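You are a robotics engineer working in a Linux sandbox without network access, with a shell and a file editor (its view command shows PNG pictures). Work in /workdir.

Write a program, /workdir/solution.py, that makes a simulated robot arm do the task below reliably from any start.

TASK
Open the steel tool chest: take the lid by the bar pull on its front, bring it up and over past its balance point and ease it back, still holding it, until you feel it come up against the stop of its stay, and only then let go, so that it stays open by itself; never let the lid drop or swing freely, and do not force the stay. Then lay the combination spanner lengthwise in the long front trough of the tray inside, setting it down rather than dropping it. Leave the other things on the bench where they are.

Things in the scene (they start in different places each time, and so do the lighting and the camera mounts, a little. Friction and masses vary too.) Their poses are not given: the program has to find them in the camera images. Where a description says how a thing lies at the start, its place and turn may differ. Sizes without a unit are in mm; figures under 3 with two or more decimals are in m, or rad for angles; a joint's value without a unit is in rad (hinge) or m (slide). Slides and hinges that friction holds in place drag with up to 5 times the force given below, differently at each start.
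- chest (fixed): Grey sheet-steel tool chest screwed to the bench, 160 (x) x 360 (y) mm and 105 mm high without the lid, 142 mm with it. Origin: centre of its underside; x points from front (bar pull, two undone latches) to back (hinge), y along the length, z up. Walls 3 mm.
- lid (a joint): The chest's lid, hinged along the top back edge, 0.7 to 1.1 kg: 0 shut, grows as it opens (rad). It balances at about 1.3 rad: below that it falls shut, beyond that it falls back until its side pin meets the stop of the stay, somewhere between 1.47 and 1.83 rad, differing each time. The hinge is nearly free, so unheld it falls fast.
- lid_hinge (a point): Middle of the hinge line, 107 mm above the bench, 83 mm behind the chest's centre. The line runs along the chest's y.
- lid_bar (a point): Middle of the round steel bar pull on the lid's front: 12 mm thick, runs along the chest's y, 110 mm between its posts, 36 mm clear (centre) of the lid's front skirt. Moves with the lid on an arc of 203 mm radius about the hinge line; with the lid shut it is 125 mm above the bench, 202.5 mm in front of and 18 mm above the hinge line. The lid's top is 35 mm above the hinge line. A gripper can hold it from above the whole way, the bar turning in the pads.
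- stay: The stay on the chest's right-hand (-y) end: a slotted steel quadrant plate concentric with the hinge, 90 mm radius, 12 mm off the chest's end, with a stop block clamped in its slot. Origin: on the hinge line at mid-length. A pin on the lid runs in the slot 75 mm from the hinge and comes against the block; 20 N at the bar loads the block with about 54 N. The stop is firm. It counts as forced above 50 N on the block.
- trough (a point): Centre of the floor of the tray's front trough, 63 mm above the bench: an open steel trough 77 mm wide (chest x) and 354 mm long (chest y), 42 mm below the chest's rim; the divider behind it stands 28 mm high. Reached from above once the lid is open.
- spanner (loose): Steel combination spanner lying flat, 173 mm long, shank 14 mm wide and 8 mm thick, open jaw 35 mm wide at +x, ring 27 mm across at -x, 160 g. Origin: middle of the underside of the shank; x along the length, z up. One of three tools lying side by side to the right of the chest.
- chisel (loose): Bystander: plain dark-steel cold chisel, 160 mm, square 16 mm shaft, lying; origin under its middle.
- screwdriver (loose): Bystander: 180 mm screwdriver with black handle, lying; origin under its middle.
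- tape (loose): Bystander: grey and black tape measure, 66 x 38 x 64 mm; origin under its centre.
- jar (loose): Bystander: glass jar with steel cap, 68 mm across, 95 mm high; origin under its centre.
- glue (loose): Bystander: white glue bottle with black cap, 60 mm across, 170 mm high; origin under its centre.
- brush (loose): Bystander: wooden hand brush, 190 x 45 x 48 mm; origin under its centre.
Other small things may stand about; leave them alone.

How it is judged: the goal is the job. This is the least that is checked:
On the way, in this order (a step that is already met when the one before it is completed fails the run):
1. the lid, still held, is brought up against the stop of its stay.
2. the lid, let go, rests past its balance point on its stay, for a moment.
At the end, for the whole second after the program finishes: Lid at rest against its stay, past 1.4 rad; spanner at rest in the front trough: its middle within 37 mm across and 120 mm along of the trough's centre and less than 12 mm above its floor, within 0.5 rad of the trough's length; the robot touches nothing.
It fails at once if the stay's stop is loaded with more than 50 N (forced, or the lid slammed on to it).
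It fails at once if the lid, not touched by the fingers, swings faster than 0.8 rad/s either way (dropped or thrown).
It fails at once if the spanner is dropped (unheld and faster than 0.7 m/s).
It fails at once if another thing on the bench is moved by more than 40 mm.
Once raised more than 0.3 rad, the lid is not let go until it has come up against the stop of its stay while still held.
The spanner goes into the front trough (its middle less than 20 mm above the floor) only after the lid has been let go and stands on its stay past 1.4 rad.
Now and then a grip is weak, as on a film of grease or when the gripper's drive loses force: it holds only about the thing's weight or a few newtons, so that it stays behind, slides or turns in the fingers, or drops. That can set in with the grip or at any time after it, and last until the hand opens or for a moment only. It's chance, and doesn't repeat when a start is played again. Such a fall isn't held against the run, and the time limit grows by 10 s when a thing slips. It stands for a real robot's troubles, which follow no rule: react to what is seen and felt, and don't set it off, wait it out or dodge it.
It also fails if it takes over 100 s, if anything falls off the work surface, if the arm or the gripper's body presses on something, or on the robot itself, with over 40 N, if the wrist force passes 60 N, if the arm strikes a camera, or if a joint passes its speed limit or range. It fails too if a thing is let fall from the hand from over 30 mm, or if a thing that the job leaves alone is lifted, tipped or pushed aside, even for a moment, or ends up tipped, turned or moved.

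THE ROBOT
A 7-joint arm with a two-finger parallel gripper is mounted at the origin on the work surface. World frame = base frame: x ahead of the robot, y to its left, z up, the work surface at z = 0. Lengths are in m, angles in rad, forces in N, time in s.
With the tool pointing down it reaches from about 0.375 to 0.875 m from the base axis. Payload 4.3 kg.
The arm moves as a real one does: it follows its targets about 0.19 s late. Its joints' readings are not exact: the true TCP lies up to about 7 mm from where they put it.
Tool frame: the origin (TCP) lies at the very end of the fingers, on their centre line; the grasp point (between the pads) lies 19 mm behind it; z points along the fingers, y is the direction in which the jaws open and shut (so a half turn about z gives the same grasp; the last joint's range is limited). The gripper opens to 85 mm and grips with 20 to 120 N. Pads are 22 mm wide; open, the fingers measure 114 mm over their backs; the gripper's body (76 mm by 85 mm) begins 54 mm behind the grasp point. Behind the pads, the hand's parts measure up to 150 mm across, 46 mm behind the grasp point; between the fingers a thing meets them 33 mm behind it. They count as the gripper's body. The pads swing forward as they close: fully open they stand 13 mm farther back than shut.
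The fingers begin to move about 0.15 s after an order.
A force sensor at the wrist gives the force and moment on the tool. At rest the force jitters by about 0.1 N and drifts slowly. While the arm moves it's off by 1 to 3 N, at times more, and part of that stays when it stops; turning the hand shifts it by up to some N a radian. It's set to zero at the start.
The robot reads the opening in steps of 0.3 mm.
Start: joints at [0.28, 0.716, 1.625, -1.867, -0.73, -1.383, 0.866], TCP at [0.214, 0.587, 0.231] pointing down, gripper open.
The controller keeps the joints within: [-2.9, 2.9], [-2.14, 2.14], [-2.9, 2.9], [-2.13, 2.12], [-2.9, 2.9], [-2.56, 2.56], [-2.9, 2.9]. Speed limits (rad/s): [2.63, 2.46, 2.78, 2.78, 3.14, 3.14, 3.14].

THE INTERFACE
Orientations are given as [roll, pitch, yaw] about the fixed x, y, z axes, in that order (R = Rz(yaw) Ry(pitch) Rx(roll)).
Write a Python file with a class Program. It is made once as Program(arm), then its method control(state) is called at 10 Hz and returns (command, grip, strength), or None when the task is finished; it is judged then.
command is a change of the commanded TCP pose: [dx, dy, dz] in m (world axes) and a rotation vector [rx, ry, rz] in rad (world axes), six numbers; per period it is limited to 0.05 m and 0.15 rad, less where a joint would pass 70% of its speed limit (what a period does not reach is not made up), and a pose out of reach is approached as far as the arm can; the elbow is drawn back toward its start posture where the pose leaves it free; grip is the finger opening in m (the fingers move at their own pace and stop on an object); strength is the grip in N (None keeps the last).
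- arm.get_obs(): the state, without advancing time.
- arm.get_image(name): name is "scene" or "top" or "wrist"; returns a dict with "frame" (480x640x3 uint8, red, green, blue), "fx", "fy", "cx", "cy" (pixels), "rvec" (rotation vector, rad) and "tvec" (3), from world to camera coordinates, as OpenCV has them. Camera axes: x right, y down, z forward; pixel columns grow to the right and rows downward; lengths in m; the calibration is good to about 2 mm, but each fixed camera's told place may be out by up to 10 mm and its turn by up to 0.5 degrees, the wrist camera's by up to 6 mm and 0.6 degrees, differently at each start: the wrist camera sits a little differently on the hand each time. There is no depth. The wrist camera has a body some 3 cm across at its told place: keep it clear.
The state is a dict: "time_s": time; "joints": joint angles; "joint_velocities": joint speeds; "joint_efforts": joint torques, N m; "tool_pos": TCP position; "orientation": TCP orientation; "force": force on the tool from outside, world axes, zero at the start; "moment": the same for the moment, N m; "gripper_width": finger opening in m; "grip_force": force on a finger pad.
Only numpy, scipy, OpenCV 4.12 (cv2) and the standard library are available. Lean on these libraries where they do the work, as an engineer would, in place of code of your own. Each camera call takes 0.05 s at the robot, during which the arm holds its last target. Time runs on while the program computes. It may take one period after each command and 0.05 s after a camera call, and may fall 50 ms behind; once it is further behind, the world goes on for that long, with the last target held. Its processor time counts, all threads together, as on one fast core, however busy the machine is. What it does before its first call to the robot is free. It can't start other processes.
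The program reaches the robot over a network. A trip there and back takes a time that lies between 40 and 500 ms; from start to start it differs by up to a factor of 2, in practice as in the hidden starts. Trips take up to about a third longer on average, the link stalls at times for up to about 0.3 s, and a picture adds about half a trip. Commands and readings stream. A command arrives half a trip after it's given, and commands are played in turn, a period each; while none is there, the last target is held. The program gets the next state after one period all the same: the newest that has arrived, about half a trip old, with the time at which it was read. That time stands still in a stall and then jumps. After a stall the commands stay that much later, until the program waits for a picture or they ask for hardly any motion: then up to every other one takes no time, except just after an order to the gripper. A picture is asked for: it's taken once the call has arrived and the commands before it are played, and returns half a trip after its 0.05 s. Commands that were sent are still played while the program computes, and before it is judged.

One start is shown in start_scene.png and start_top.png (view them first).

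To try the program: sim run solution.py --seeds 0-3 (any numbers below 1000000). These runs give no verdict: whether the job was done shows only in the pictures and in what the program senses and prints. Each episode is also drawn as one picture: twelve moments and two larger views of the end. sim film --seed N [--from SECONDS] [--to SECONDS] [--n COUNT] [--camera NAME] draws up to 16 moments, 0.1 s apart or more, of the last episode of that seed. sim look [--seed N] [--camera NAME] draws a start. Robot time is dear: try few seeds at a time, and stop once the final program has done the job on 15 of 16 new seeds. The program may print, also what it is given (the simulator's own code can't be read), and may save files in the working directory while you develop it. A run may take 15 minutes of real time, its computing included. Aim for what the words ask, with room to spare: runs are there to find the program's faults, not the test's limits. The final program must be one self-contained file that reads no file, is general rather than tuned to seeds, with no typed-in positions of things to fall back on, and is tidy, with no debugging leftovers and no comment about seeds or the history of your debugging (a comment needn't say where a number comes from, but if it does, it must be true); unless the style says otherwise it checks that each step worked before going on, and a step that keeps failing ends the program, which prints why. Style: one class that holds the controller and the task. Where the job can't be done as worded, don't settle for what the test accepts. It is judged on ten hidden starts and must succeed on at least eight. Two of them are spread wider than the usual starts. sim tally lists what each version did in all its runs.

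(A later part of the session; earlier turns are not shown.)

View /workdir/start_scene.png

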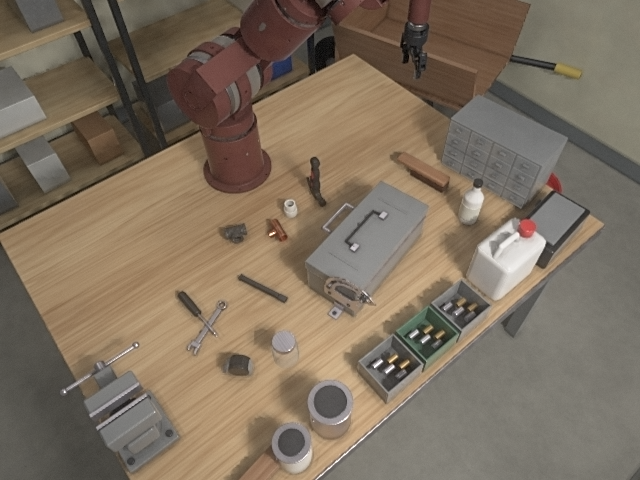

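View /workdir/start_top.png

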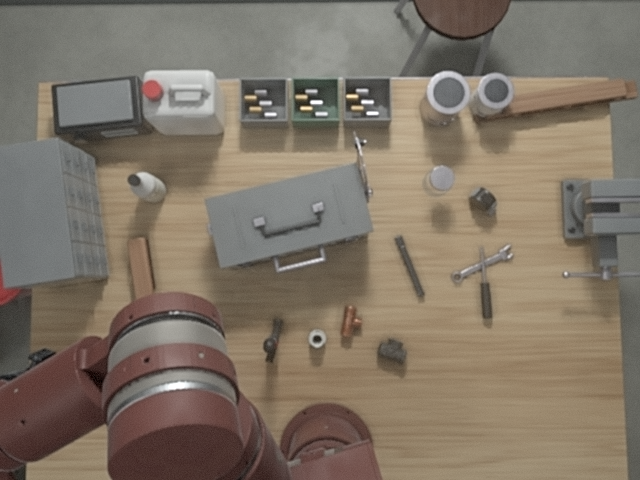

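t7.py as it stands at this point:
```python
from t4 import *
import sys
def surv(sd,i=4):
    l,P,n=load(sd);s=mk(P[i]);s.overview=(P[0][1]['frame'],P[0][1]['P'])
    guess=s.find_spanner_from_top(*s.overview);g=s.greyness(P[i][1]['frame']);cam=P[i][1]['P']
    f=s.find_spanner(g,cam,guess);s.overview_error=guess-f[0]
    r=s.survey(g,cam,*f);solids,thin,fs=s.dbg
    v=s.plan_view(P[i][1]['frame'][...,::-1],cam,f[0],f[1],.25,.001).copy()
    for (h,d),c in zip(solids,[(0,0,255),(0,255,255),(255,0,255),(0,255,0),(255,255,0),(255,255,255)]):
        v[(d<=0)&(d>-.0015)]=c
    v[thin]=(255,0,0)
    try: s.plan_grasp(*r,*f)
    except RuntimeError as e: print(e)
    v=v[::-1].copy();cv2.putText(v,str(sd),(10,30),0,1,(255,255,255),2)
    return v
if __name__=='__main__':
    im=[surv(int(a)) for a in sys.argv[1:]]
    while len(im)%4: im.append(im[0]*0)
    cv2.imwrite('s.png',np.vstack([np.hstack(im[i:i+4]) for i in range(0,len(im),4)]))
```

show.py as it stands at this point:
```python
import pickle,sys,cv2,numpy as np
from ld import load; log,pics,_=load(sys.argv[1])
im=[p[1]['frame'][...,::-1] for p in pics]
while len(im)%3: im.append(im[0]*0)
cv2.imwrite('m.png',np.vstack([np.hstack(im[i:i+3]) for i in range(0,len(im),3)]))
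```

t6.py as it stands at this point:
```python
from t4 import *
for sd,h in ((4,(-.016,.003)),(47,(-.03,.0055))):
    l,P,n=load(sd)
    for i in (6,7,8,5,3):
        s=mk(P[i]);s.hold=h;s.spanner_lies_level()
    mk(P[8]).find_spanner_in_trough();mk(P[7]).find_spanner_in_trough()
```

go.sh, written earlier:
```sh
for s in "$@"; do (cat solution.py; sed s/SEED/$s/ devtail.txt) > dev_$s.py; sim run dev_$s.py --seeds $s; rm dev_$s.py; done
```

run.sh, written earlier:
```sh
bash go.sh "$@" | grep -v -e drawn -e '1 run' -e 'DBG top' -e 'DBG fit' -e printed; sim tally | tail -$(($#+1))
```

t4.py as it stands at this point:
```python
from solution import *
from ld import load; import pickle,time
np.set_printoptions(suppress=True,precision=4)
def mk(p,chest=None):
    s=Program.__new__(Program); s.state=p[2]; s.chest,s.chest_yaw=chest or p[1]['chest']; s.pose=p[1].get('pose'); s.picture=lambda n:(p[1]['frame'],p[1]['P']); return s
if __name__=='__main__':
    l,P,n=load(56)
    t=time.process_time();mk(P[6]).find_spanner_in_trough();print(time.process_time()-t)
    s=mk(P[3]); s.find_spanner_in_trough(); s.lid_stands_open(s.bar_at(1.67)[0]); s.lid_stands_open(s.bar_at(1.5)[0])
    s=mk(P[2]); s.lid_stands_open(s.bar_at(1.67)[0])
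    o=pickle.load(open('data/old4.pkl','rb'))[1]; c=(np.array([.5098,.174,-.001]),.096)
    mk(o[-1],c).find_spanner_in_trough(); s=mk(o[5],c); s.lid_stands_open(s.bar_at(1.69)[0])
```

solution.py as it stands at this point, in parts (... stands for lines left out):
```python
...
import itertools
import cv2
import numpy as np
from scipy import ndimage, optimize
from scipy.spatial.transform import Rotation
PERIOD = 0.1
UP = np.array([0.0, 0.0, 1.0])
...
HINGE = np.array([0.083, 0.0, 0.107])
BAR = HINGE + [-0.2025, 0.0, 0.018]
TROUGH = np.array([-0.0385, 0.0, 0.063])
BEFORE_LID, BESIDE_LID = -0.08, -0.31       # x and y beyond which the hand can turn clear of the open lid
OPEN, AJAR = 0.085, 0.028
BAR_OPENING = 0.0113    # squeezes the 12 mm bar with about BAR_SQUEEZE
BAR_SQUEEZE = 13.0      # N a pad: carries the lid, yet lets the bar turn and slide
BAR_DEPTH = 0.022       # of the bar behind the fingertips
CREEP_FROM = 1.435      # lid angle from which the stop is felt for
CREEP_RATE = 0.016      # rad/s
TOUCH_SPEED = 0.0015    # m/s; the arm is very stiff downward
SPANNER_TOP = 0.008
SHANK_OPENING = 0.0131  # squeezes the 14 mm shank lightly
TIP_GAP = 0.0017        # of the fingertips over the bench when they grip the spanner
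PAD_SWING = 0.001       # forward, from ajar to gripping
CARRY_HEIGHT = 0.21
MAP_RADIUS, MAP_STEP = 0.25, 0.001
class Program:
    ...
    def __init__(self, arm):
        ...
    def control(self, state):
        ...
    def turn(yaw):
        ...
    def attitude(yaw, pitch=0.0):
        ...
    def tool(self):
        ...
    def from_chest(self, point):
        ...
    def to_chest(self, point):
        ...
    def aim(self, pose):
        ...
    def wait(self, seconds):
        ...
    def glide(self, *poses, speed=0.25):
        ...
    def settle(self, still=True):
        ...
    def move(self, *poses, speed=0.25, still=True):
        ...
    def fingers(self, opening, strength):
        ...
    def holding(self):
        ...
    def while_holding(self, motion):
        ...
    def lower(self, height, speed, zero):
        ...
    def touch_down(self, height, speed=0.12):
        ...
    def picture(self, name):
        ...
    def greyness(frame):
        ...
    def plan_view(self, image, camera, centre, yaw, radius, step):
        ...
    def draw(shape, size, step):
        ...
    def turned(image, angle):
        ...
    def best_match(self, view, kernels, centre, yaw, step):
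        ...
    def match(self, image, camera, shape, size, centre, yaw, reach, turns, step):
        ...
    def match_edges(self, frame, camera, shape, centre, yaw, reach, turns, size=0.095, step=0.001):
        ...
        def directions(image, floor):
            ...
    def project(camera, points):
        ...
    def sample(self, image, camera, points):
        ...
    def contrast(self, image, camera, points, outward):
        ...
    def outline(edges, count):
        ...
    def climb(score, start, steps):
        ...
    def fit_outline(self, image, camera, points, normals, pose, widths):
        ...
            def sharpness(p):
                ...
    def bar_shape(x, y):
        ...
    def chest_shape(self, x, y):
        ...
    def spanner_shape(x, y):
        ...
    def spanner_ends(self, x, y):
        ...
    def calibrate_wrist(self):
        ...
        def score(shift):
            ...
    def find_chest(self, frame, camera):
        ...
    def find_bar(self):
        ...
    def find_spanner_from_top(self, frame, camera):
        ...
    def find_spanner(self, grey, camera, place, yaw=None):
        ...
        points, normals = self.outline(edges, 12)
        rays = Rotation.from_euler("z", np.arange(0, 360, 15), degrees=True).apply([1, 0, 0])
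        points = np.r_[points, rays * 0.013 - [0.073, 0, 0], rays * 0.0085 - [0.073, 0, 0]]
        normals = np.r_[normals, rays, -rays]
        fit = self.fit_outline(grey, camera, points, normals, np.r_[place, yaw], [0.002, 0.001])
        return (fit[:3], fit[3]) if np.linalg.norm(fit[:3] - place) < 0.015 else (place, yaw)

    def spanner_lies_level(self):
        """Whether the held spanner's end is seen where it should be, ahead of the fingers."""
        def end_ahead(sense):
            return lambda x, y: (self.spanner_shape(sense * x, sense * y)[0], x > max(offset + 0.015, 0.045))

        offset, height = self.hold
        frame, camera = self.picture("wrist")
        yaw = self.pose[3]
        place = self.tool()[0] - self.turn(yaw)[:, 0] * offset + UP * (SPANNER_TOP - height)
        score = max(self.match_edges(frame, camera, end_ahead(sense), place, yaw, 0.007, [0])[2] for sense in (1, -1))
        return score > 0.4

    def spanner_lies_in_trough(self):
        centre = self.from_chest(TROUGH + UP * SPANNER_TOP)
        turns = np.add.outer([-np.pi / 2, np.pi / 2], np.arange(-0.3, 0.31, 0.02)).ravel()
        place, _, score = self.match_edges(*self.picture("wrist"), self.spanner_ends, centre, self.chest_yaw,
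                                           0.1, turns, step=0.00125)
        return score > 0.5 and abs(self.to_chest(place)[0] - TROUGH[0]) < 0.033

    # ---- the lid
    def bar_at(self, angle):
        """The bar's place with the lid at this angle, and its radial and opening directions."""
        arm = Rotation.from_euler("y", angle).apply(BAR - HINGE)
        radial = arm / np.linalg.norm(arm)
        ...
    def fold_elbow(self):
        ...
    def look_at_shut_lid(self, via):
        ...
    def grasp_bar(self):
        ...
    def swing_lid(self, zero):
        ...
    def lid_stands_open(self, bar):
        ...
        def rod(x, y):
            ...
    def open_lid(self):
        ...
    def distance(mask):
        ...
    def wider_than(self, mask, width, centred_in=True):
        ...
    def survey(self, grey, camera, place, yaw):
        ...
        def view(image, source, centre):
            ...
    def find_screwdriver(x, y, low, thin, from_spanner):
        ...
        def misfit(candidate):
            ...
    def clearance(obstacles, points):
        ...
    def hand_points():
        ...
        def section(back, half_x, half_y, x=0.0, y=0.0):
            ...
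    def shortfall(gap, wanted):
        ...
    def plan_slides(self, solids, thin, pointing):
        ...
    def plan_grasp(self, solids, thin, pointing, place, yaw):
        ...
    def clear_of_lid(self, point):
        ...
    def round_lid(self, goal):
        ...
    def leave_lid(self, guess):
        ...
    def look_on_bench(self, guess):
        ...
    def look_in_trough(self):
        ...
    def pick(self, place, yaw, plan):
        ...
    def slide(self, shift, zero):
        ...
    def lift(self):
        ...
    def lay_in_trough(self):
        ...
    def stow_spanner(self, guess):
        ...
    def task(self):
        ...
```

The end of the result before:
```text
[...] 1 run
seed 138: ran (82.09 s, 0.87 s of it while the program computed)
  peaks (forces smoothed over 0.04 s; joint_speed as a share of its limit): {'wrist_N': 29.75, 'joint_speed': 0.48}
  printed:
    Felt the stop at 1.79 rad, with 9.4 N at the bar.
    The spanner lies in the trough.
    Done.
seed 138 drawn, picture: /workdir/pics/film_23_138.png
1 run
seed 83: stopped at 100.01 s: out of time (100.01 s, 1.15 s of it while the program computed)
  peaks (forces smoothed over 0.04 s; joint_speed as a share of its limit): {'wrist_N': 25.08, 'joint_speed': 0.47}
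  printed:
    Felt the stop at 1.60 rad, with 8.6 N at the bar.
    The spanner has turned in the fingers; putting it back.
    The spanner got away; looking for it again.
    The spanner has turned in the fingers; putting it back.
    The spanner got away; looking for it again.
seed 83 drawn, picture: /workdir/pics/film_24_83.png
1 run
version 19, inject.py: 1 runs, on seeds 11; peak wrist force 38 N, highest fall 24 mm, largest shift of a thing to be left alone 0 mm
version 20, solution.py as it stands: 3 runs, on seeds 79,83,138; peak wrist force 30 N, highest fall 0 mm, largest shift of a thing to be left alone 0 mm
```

```bash
cd /workdir; sed -i 's/cat solution.py/cat with_dbg.py/' go.sh; bash run.sh 83; python3 t7.py 83 2>&1 | tail -1; python3 show.py 83
```

View /workdir/m.png

```text
seed 83: stopped at 110.01 s: out of time (110.01 s, 1.08 s of it while the program computed)
  peaks (forces smoothed over 0.04 s; joint_speed as a share of its limit): {'wrist_N': 24.48, 'joint_speed': 0.48}
    DBG bar 11.125 [0.5772 0.0777 0.0008] 0.1694351350121302 0.011628000000000001 [-2.3944 -0.0123  4.9504]
    Felt the stop at 1.60 rad, with 8.7 N at the bar.
    DBG stands 0.801975667476654 [-0.0057 -0.002   0.    ]
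    DBG spanner 36.6833 [ 0.5835 -0.2952  0.008 ] 1.6755160819145565 0.790195882320404
    DBG plan [ 1.1883  0.0025  0.0062 -0.034   1.6802  0.12  ] [ 0.0054 -0.0275  0.    ] [ 0.1914 -0.9815  0.    ]
    DBG spanner 40.925 [ 0.5812 -0.2924  0.0101] 1.6801546281789643 0.8048850297927856
    DBG touch 48.0 [0.0028 0.    ]
    DBG grip 50.3917 15.330579578876495 [-0.034   0.0021] [ 0.2801  1.9639 10.0586]
    DBG level 0.3281005620956421
    The spanner has turned in the fingers; putting it back.
    DBG touch 63.6583 [0.0042 0.0006]
    The spanner got away; looking for it again.
    DBG spanner 68.8583 [ 0.6119 -0.2866  0.008 ] 1.6855160819145565 0.7453468441963196
    DBG plan [ 0.9136  0.005   0.0058 -0.036   1.6854  0.12  ] [0. 0. 0.] None
    DBG spanner 72.725 [ 0.6093 -0.2836  0.0092] 1.6853795036993797 0.796721875667572
    DBG touch 79.9083 [ 0.0034 -0.0006]
    DBG grip 82.4083 15.16392856836319 [-0.036   0.0022] [-0.1635  1.5018  8.2613]
    The spanner got away; looking for it again.
    DBG spanner 88.5083 [ 0.6122 -0.2862  0.008 ] 1.6855160819145565 0.7474226355552673
    DBG plan [ 0.9136  0.005   0.0058 -0.036   1.6848  0.12  ] [0. 0. 0.] None
    DBG spanner 92.2917 [ 0.6096 -0.2838  0.0088] 1.6847853803030945 0.7972801327705383
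    DBG touch 99.6833 [ 0.0033 -0.0004]
    DBG grip 102.0833 15.287310183048248 [-0.036   0.0022] [ 0.5642  2.1942 10.5463]
    DBG level 0.2425076961517334
    The spanner has turned in the fingers; putting it back.
version 20, solution.py as it stands: 3 runs, on seeds 79,83,138; peak wrist force 30 N, highest fall 0 mm, largest shift of a thing to be left alone 0 mm
version 21, dev_83.py: 1 runs, on seeds 83; peak wrist force 24 N, highest fall 0 mm, largest shift of a thing to be left alone 0 mm
AttributeError: 'Program' object has no attribute 'dbg'
```

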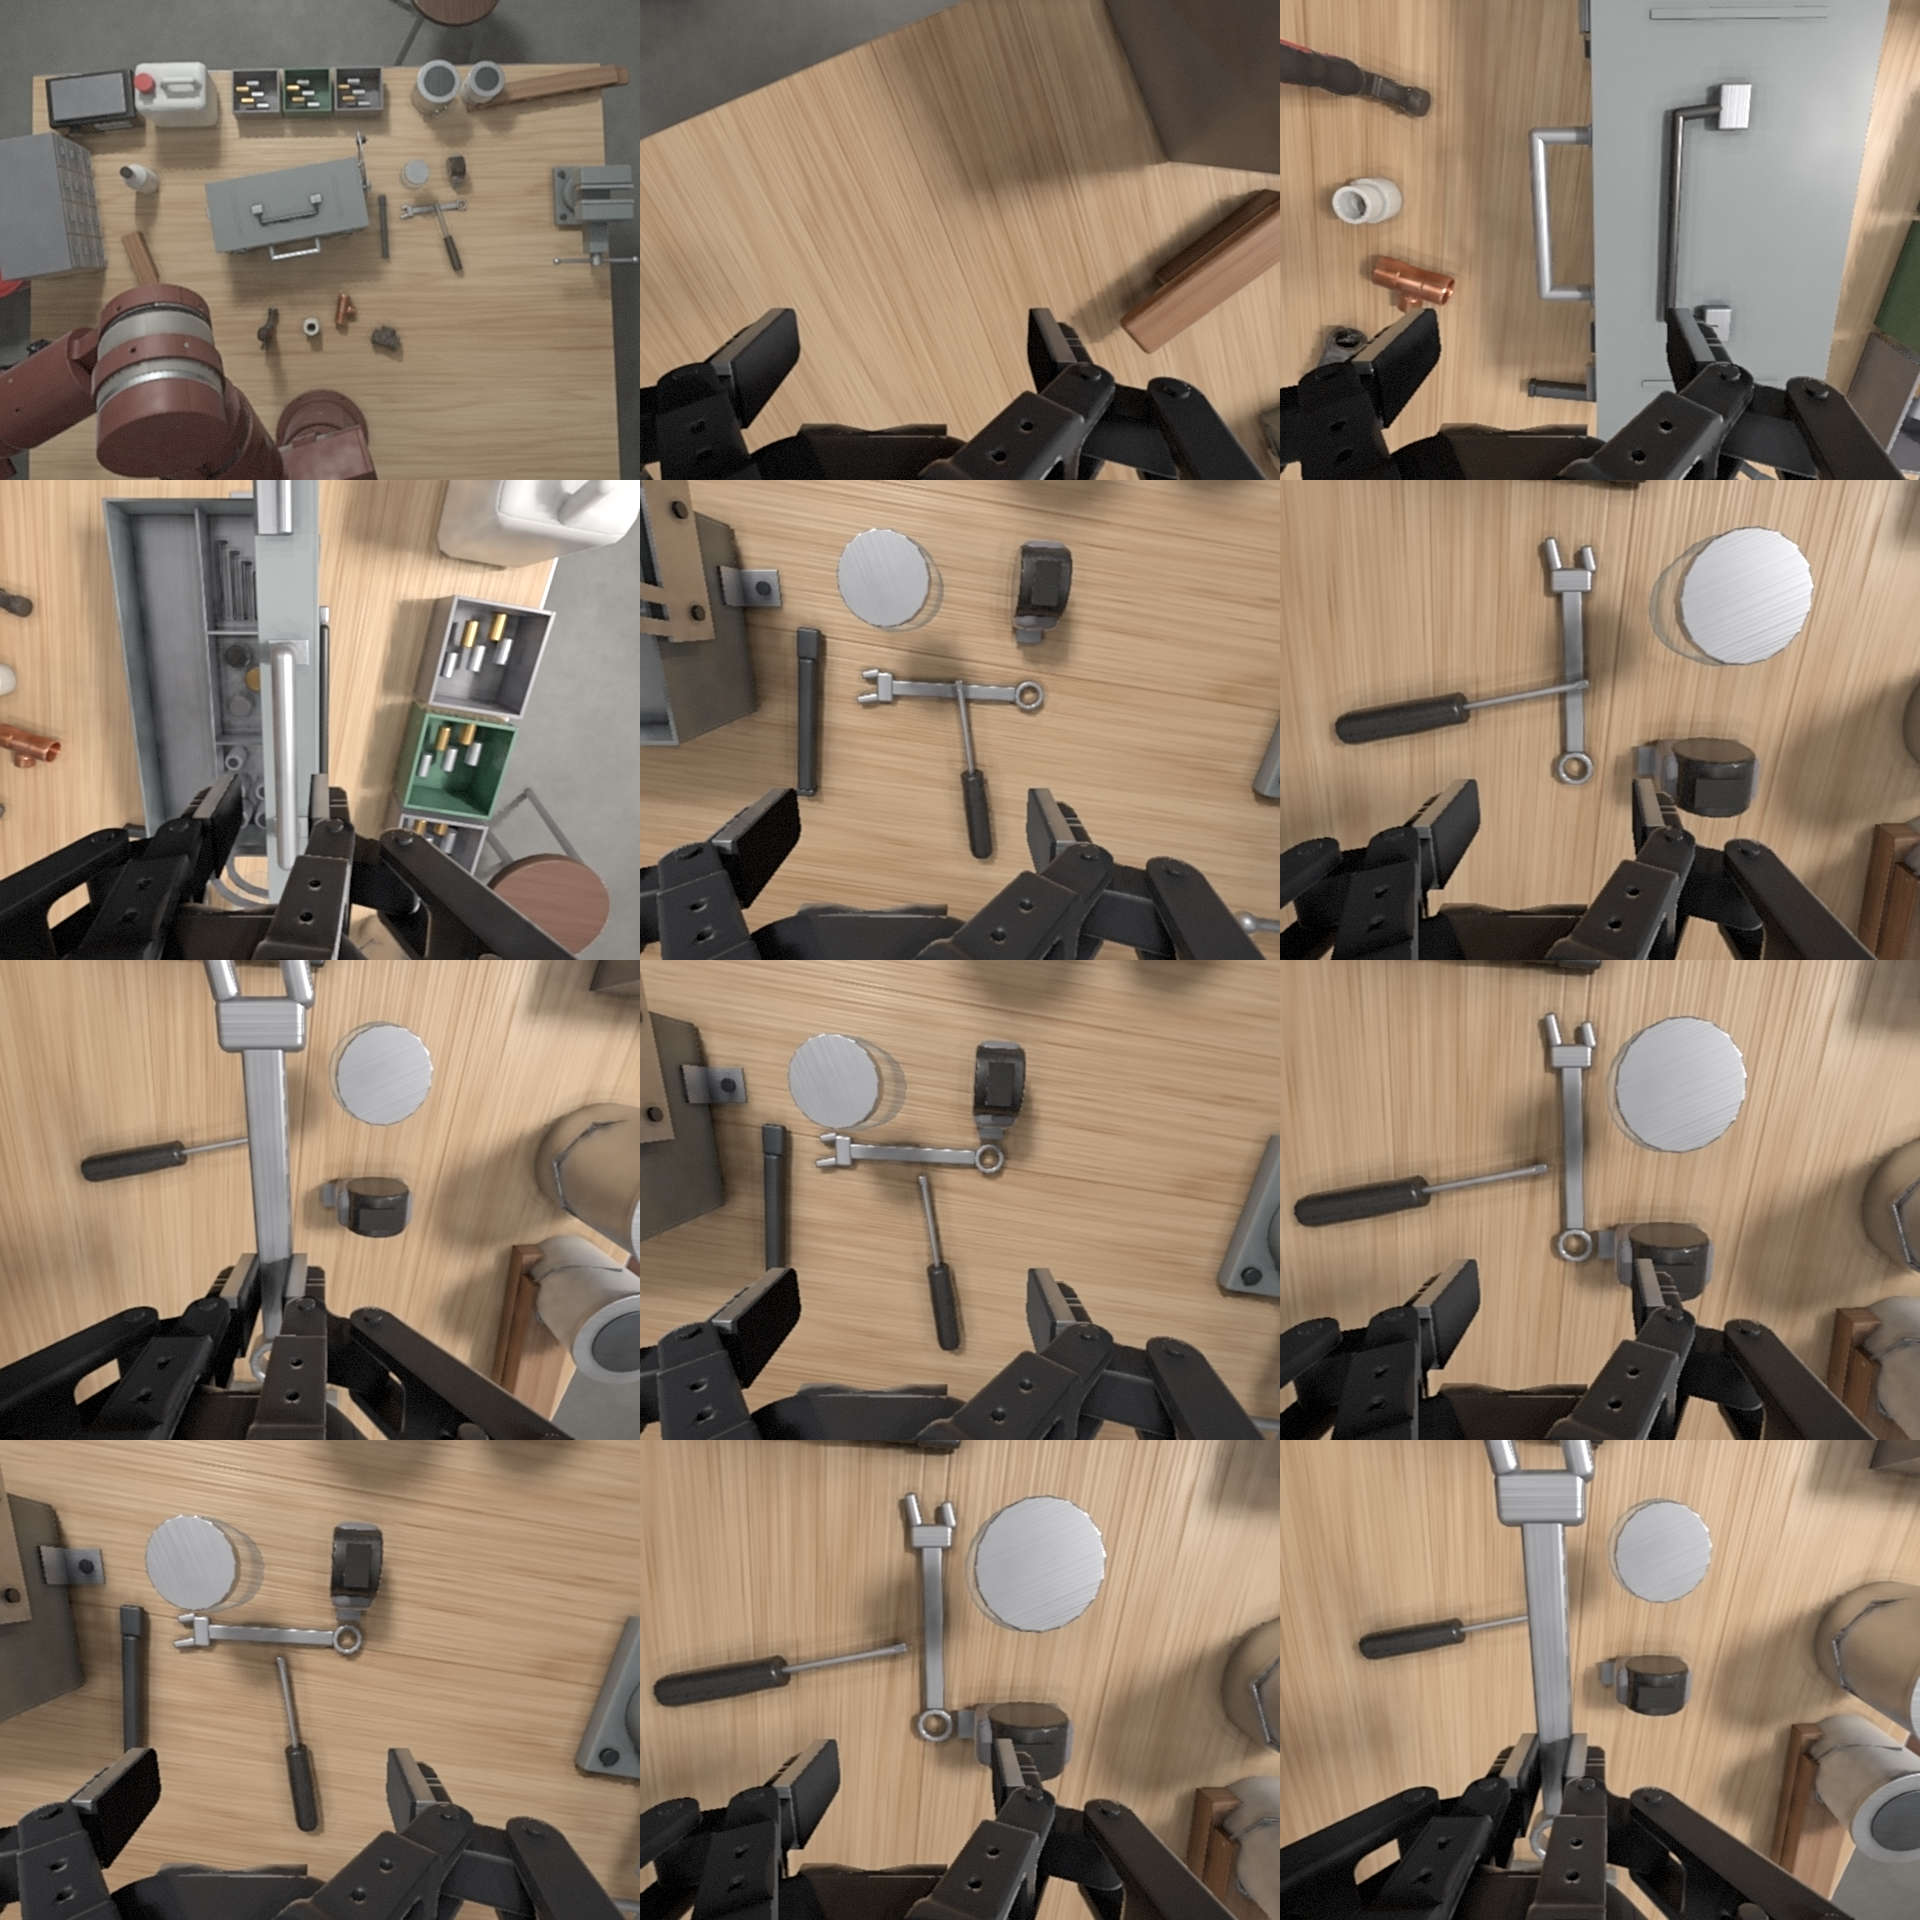

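```bash
cd /workdir; python3 - <<'E'
s=open('solution.py').read()
def between(a,b,new):
    global s
    i=s.index(a); j=s.index(b,i); s=s[:i]+new+s[j:]
between("    def spanner_lies_level","    def spanner_lies_in_trough",'''    def spanner_lies_level(self):
        """Whether the part of the held spanner that shows ahead of the fingers is best explained as level."""
        offset, height = self.hold
        frame, camera = self.picture("wrist")
        yaw = self.pose[3]
        grip = self.tool()[0] + UP * (SPANNER_TOP - height)

        def fit(tilt, sense):
            def shape(x, y):
                return self.spanner_shape(sense * x, sense * y)[0], x > max(offset + 0.015, 0.02)

            tilted = np.r_[np.c_[Rotation.from_euler("yz", [tilt, yaw]).as_matrix(), grip], [[0, 0, 0, 1]]]
            return self.match_edges(frame, camera @ tilted, shape, np.array([-offset, 0, 0]), 0, 0.006, [0])[2]

        score, tilt = max((fit(sign * tilt, sense), tilt) for tilt in (0.03, 0.1, 0.2, 0.35, 0.55)
                          for sign in (1, -1) for sense in (1, -1))
        return score > 0.25 and tilt < 0.15

''')
open('solution.py','w').write(s)
open('tmpsol.py','w').write(s.replace("        return score > 0.25 and tilt","        print(round(score,2),tilt,end=' | ')\n        return score > 0.25 and tilt"))
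E
sed 's/from solution/from tmpsol/' t4.py > t4b.py; cat > t6.py <<'E'
from t4b import *
for sd,h,I in ((4,(-.016,.003),(6,7)),(47,(-.03,.0055),(6,7)),(83,(-.035,.0021),(6,11)),(44,(-.038,.0033),(6,7)),(1,(-.024,.001),(6,7)),(23,(0,.001),(6,7)),(55,(0,.001),(6,7)),(49,(0,.001),(6,7))):
    l,P,n=load(sd)
    for i in I:
        print(sd,i,end=': ')
        for a in (0,.25,-.25,.5):
            s=mk(P[i]);s.hold=h;R=Rotation.from_rotvec(s.turn(s.pose[3])[:,1]*a).as_matrix();p=s.tool()[0]
            T=np.r_[np.c_[R,p-R@p],[[0,0,0,1]]];s.picture=lambda n:(P[i][1]['frame'],P[i][1]['P']@T)
            t=time.process_time();s.spanner_lies_level()
        print(round(time.process_time()-t,2))
E
python3 t6.py
```

```text
4 6: 0.66 0.1 | 0.65 0.1 | 0.66 0.35 | 0.65 0.35 | 0.43
4 7: 0.71 0.1 | 0.71 0.1 | 0.71 0.35 | 0.71 0.35 | 0.46
47 6: 0.73 0.03 | 0.73 0.2 | 0.65 0.35 | 0.64 0.55 | 0.47
47 7: 0.79 0.03 | 0.77 0.2 | 0.76 0.2 | 0.77 0.55 | 0.44
83 6: 0.5 0.1 | 0.48 0.1 | 0.49 0.55 | 0.48 0.35 | 0.45
83 11: 0.46 0.1 | 0.44 0.1 | 0.49 0.35 | 0.46 0.2 | 0.43
44 6: 0.66 0.03 | 0.68 0.2 | 0.64 0.35 | 0.62 0.55 | 0.46
44 7: 0.73 0.03 | 0.72 0.2 | 0.68 0.35 | 0.66 0.55 | 0.45
1 6: 0.8 0.03 | 0.83 0.2 | 0.8 0.35 | 0.78 0.55 | 0.44
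1 7: 0.79 0.03 | 0.79 0.2 | 0.79 0.35 | 0.77 0.35 | 0.43
23 6: 0.68 0.1 | 0.67 0.1 | 0.68 0.35 | 0.68 0.35 | 0.49
23 7: 0.78 0.1 | 0.77 0.1 | 0.78 0.35 | 0.77 0.35 | 0.48
55 6: 0.65 0.03 | 0.65 0.2 | 0.62 0.35 | 0.62 0.35 | 0.43
55 7: 0.69 0.2 | 0.69 0.1 | 0.67 0.35 | 0.7 0.35 | 0.42
49 6: 0.62 0.1 | 0.62 0.1 | 0.62 0.35 | 0.61 0.55 | 0.46
49 7: 0.75 0.1 | 0.76 0.2 | 0.74 0.35 | 0.74 0.35 | 0.47
```

```bash
cd /workdir; python3 - <<'E'
s=open('solution.py').read()
i=s.index("        score, tilt = max((fit"); j=s.index("    def spanner_lies_in_trough")
s=s[:i]+'''        level, turned = (max(fit(tilt, sense) for tilt in tilts for sense in (1, -1))
                         for tilts in ((-0.1, 0, 0.1), (-0.55, -0.35, 0.35, 0.55)))
        return level > max(0.25, turned - 0.08)

'''+s[j:]
open('solution.py','w').write(s)
open('tmpsol.py','w').write(s.replace("        return level > max","        print(round(level,2),round(turned,2),end=' | ')\n        return level > max"))
E
python3 t6.py
```

```text
4 6: 0.66 0.53 | 0.65 0.55 | 0.51 0.66 | 0.49 0.65 | 0.29
4 7: 0.71 0.57 | 0.71 0.67 | 0.61 0.71 | 0.53 0.71 | 0.31
47 6: 0.7 0.38 | 0.59 0.61 | 0.58 0.65 | 0.35 0.64 | 0.31
47 7: 0.78 0.53 | 0.68 0.75 | 0.69 0.73 | 0.51 0.77 | 0.33
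83 6: 0.5 0.48 | 0.48 0.42 | 0.33 0.49 | 0.43 0.48 | 0.28
83 11: 0.46 0.46 | 0.44 0.4 | 0.34 0.49 | 0.42 0.44 | 0.28
44 6: 0.65 0.48 | 0.56 0.59 | 0.55 0.64 | 0.51 0.62 | 0.31
44 7: 0.73 0.53 | 0.62 0.63 | 0.61 0.68 | 0.55 0.66 | 0.31
1 6: 0.81 0.5 | 0.7 0.71 | 0.66 0.8 | 0.4 0.78 | 0.29
1 7: 0.79 0.57 | 0.77 0.7 | 0.72 0.79 | 0.49 0.77 | 0.3
23 6: 0.68 0.52 | 0.67 0.61 | 0.56 0.68 | 0.51 0.68 | 0.32
23 7: 0.78 0.61 | 0.77 0.65 | 0.63 0.78 | 0.58 0.77 | 0.34
55 6: 0.64 0.55 | 0.62 0.54 | 0.48 0.62 | 0.55 0.62 | 0.3
55 7: 0.68 0.61 | 0.69 0.57 | 0.57 0.67 | 0.59 0.7 | 0.29
49 6: 0.62 0.52 | 0.62 0.56 | 0.49 0.62 | 0.5 0.61 | 0.3
49 7: 0.75 0.59 | 0.72 0.68 | 0.66 0.74 | 0.54 0.74 | 0.32
```

```bash
cd /workdir; sim run solution.py --seeds 1000-1007 | grep -v printed; sim tally | tail -1
```

```text
seed 1000: ran (68.43 s, 1.38 s of it while the program computed)
  peaks (forces smoothed over 0.04 s; joint_speed as a share of its limit): {'wrist_N': 24.14, 'joint_speed': 0.48}
    Felt the stop at 1.67 rad, with 7.8 N at the bar.
    The spanner lies in the trough.
    Done.
seed 1001: ran (60.8 s, 1.32 s of it while the program computed)
  peaks (forces smoothed over 0.04 s; joint_speed as a share of its limit): {'wrist_N': 23.92, 'joint_speed': 0.48}
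    Felt the stop at 1.52 rad, with 7.5 N at the bar.
    The spanner lies in the trough.
    Done.
seed 1002: ran (67.39 s, 1.38 s of it while the program computed)
  peaks (forces smoothed over 0.04 s; joint_speed as a share of its limit): {'wrist_N': 26.92, 'joint_speed': 0.48}
    Felt the stop at 1.60 rad, with 8.0 N at the bar.
    The spanner lies in the trough.
    Done.
seed 1003: ran (81.09 s, 1.33 s of it while the program computed)
  peaks (forces smoothed over 0.04 s; joint_speed as a share of its limit): {'wrist_N': 28.95, 'joint_speed': 0.48}
    Felt the stop at 1.76 rad, with 8.4 N at the bar.
    The spanner lies in the trough.
    Done.
seed 1004: ran (75.03 s, 1.35 s of it while the program computed)
  peaks (forces smoothed over 0.04 s; joint_speed as a share of its limit): {'wrist_N': 29.42, 'joint_speed': 0.48}
    Felt the stop at 1.70 rad, with 8.7 N at the bar.
    The spanner lies in the trough.
    Done.
seed 1005: ran (78.84 s, 1.33 s of it while the program computed)
  peaks (forces smoothed over 0.04 s; joint_speed as a share of its limit): {'wrist_N': 28.23, 'joint_speed': 0.5}
    Felt the stop at 1.78 rad, with 9.4 N at the bar.
    The spanner lies in the trough.
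    Done.
seed 1006: ran (78.98 s, 1.32 s of it while the program computed)
  peaks (forces smoothed over 0.04 s; joint_speed as a share of its limit): {'wrist_N': 27.68, 'joint_speed': 0.48}
    Felt the stop at 1.77 rad, with 8.6 N at the bar.
    The spanner lies in the trough.
    Done.
seed 1007: ran (72.39 s, 1.33 s of it while the program computed)
  peaks (forces smoothed over 0.04 s; joint_speed as a share of its limit): {'wrist_N': 29.6, 'joint_speed': 0.51}
    Felt the stop at 1.69 rad, with 9.9 N at the bar.
    The spanner lies in the trough.
    Done.
seed 1000 drawn, picture: /workdir/pics/film_33_1000.png
seed 1001 drawn, picture: /workdir/pics/film_33_1001.png
seed 1002 drawn, picture: /workdir/pics/film_33_1002.png
seed 1003 drawn, picture: /workdir/pics/film_33_1003.png
seed 1004 drawn, picture: /workdir/pics/film_33_1004.png
seed 1005 drawn, picture: /workdir/pics/film_33_1005.png
seed 1006 drawn, picture: /workdir/pics/film_33_1006.png
seed 1007 drawn, picture: /workdir/pics/film_33_1007.png
8 run
version 22, solution.py as it stands: 8 runs, on seeds 1000-1007; peak wrist force 30 N, highest fall 0 mm, largest shift of a thing to be left alone 0 mm
```

```bash
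cd /workdir; sim run solution.py --seeds 1008-1015 | grep -v -e printed -e drawn; sim tally | tail -1; python3 -c "
import cv2,glob,numpy as np
im=[cv2.resize(cv2.imread(glob.glob(f'pics/film_*_{s}.png')[0])[675:],(800,300)) for s in range(1000,1016)]
cv2.imwrite('m.png',np.vstack([np.hstack(im[i:i+2]) for i in range(0,16,2)]))"
```

View /workdir/m.png

```text
seed 1008: ran (83.68 s, 1.34 s of it while the program computed)
  peaks (forces smoothed over 0.04 s; joint_speed as a share of its limit): {'wrist_N': 26.89, 'joint_speed': 0.67}
    Felt the stop at 1.83 rad, with 9.9 N at the bar.
    The spanner lies in the trough.
    Done.
seed 1009: ran (76.58 s, 1.39 s of it while the program computed)
  peaks (forces smoothed over 0.04 s; joint_speed as a share of its limit): {'wrist_N': 25.61, 'joint_speed': 0.48}
    Felt the stop at 1.77 rad, with 9.0 N at the bar.
    The spanner lies in the trough.
    Done.
seed 1010: ran (80.61 s, 1.35 s of it while the program computed)
  peaks (forces smoothed over 0.04 s; joint_speed as a share of its limit): {'wrist_N': 34.38, 'joint_speed': 0.67}
    Felt the stop at 1.78 rad, with 9.9 N at the bar.
    The spanner lies in the trough.
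    Done.
seed 1011: ran (59.95 s, 1.34 s of it while the program computed)
  peaks (forces smoothed over 0.04 s; joint_speed as a share of its limit): {'wrist_N': 28.19, 'joint_speed': 0.47}
    Felt the stop at 1.51 rad, with 8.2 N at the bar.
    The spanner lies in the trough.
    Done.
seed 1012: ran (69.83 s, 1.34 s of it while the program computed)
  peaks (forces smoothed over 0.04 s; joint_speed as a share of its limit): {'wrist_N': 25.37, 'joint_speed': 0.48}
    Felt the stop at 1.66 rad, with 9.5 N at the bar.
    The spanner lies in the trough.
    Done.
seed 1013: ran (75.79 s, 1.33 s of it while the program computed)
  peaks (forces smoothed over 0.04 s; joint_speed as a share of its limit): {'wrist_N': 26.05, 'joint_speed': 0.48}
    Felt the stop at 1.73 rad, with 7.1 N at the bar.
    The spanner lies in the trough.
    Done.
seed 1014: ran (87.08 s, 1.56 s of it while the program computed)
  peaks (forces smoothed over 0.04 s; joint_speed as a share of its limit): {'wrist_N': 23.03, 'joint_speed': 0.48}
    Felt the stop at 1.66 rad, with 7.4 N at the bar.
    The spanner got away; looking for it again.
    The spanner lies in the trough.
    Done.
seed 1015: ran (61.12 s, 1.32 s of it while the program computed)
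  peaks (forces smoothed over 0.04 s; joint_speed as a share of its limit): {'wrist_N': 33.71, 'joint_speed': 0.48}
    Felt the stop at 1.50 rad, with 8.3 N at the bar.
    The spanner lies in the trough.
    Done.
8 run
version 22, solution.py as it stands: 16 runs, on seeds 1000-1015; peak wrist force 34 N, highest fall 0 mm, largest shift of a thing to be left alone 0 mm
```

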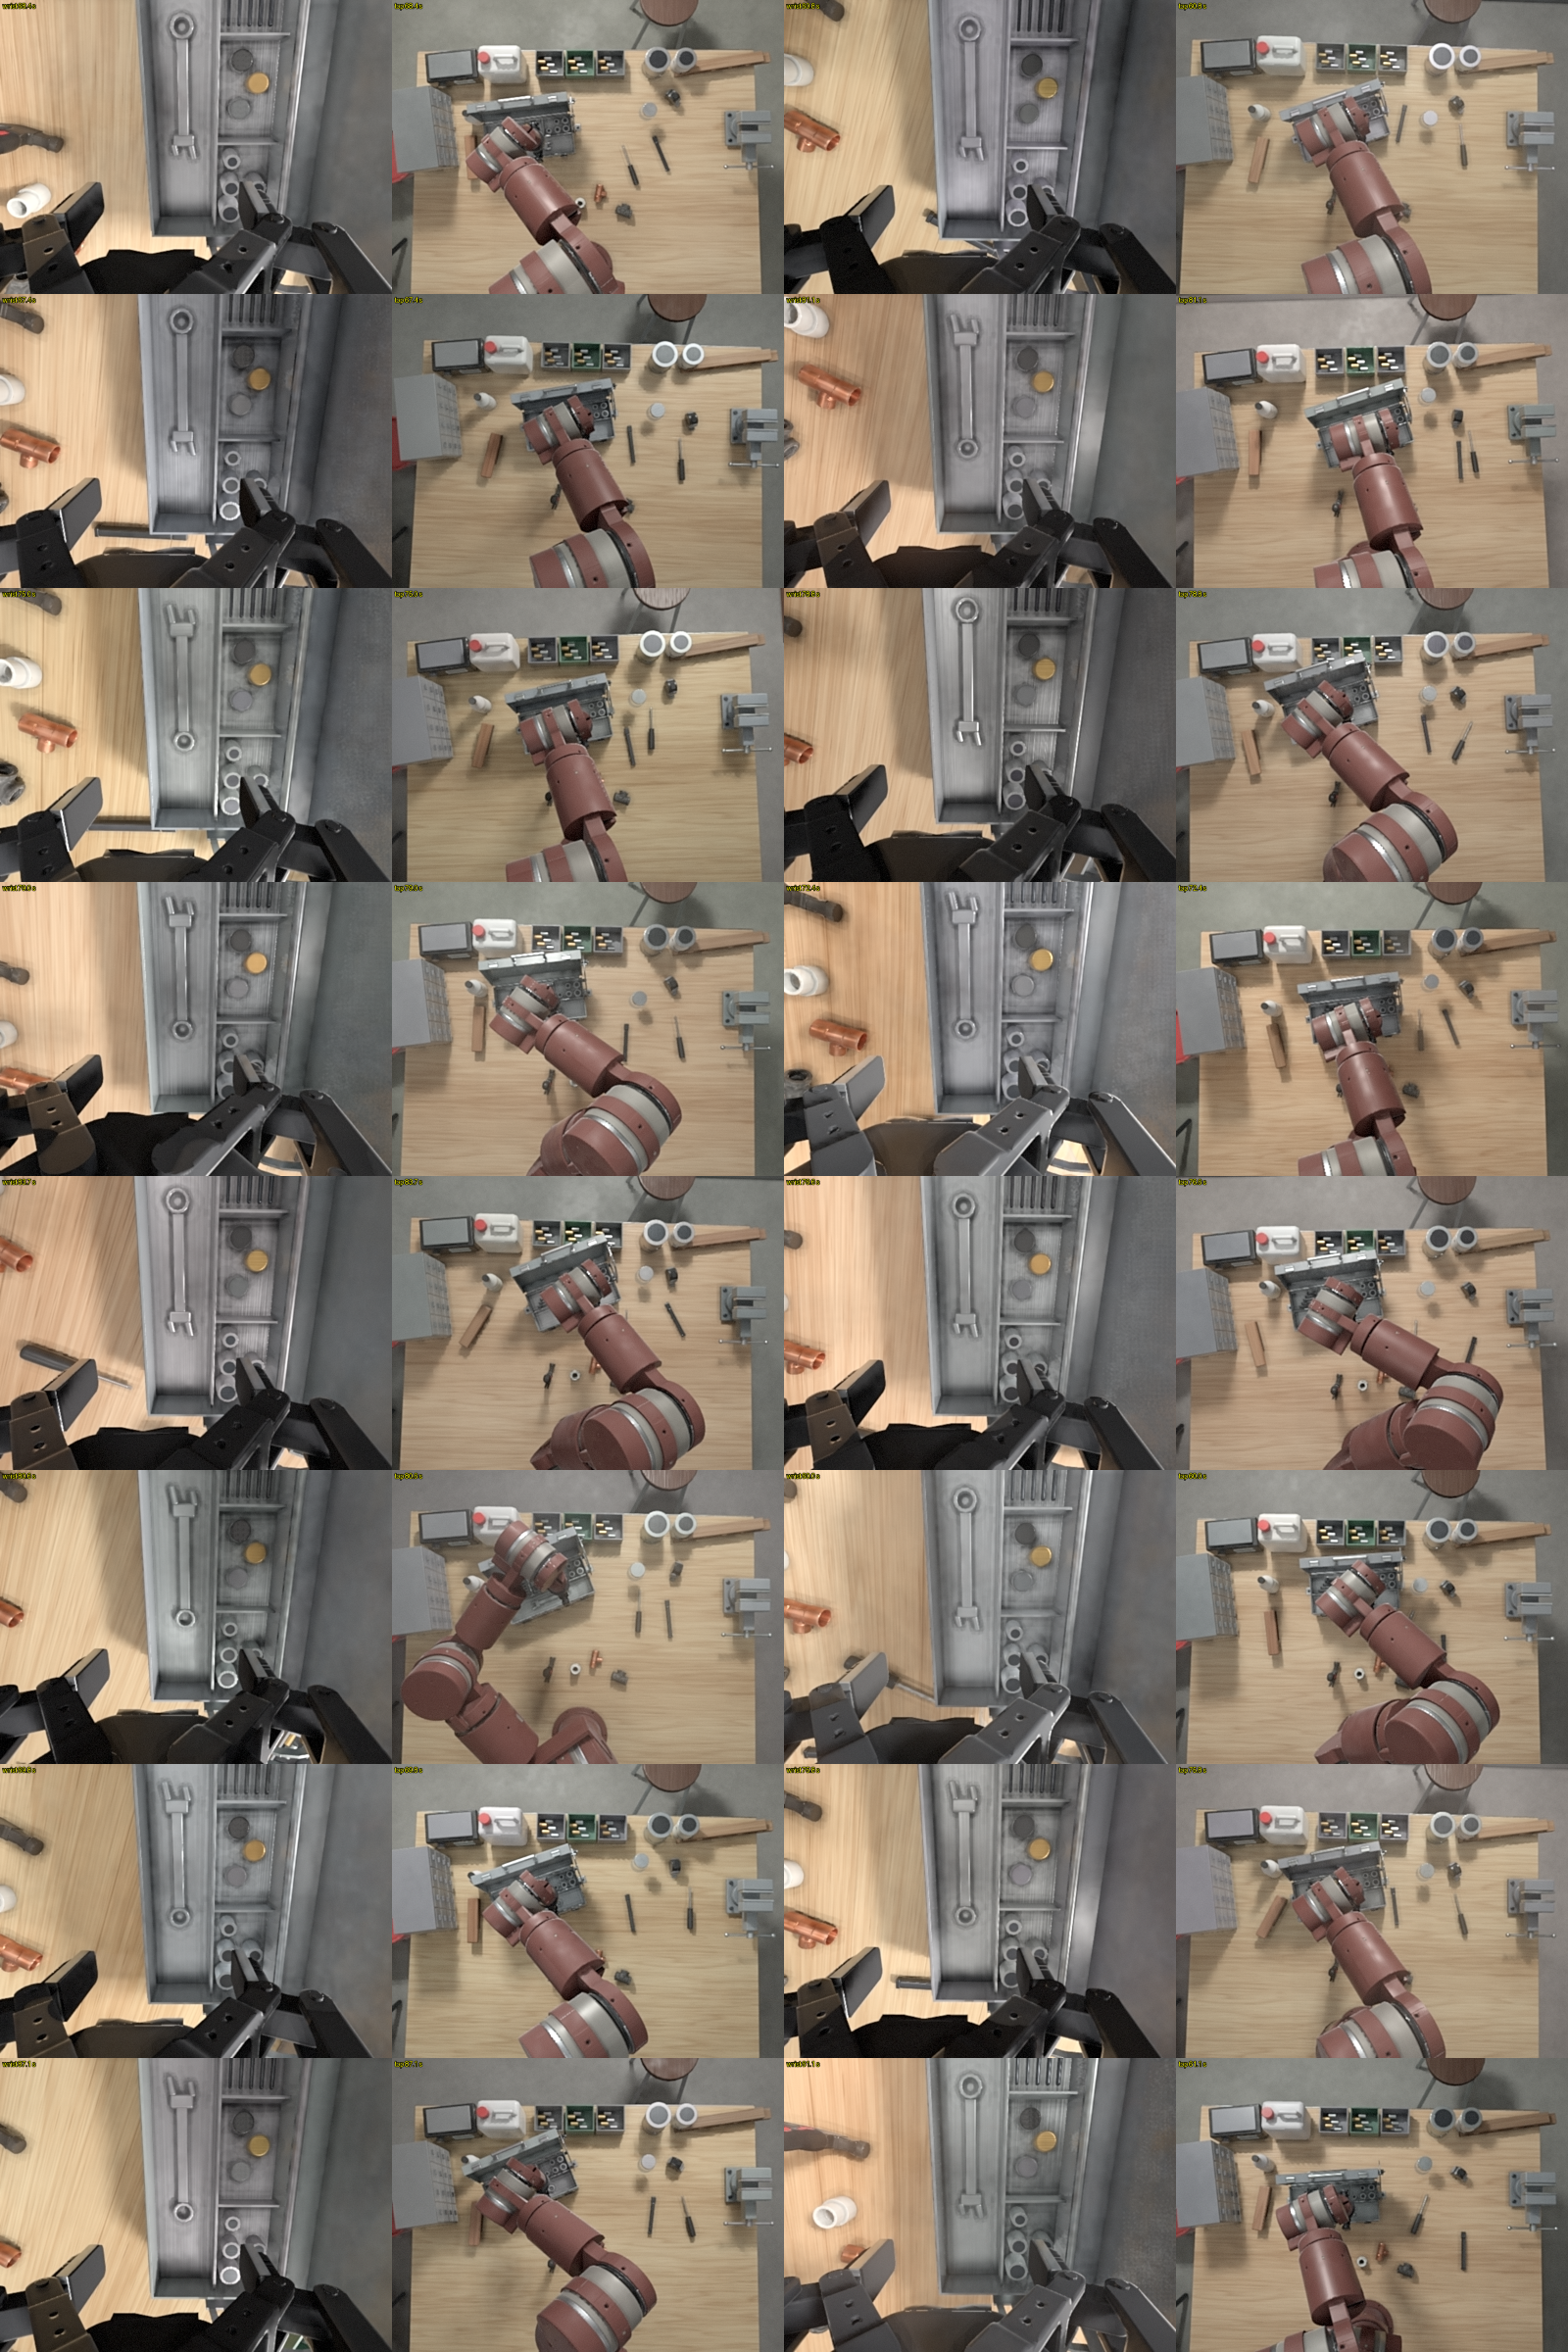

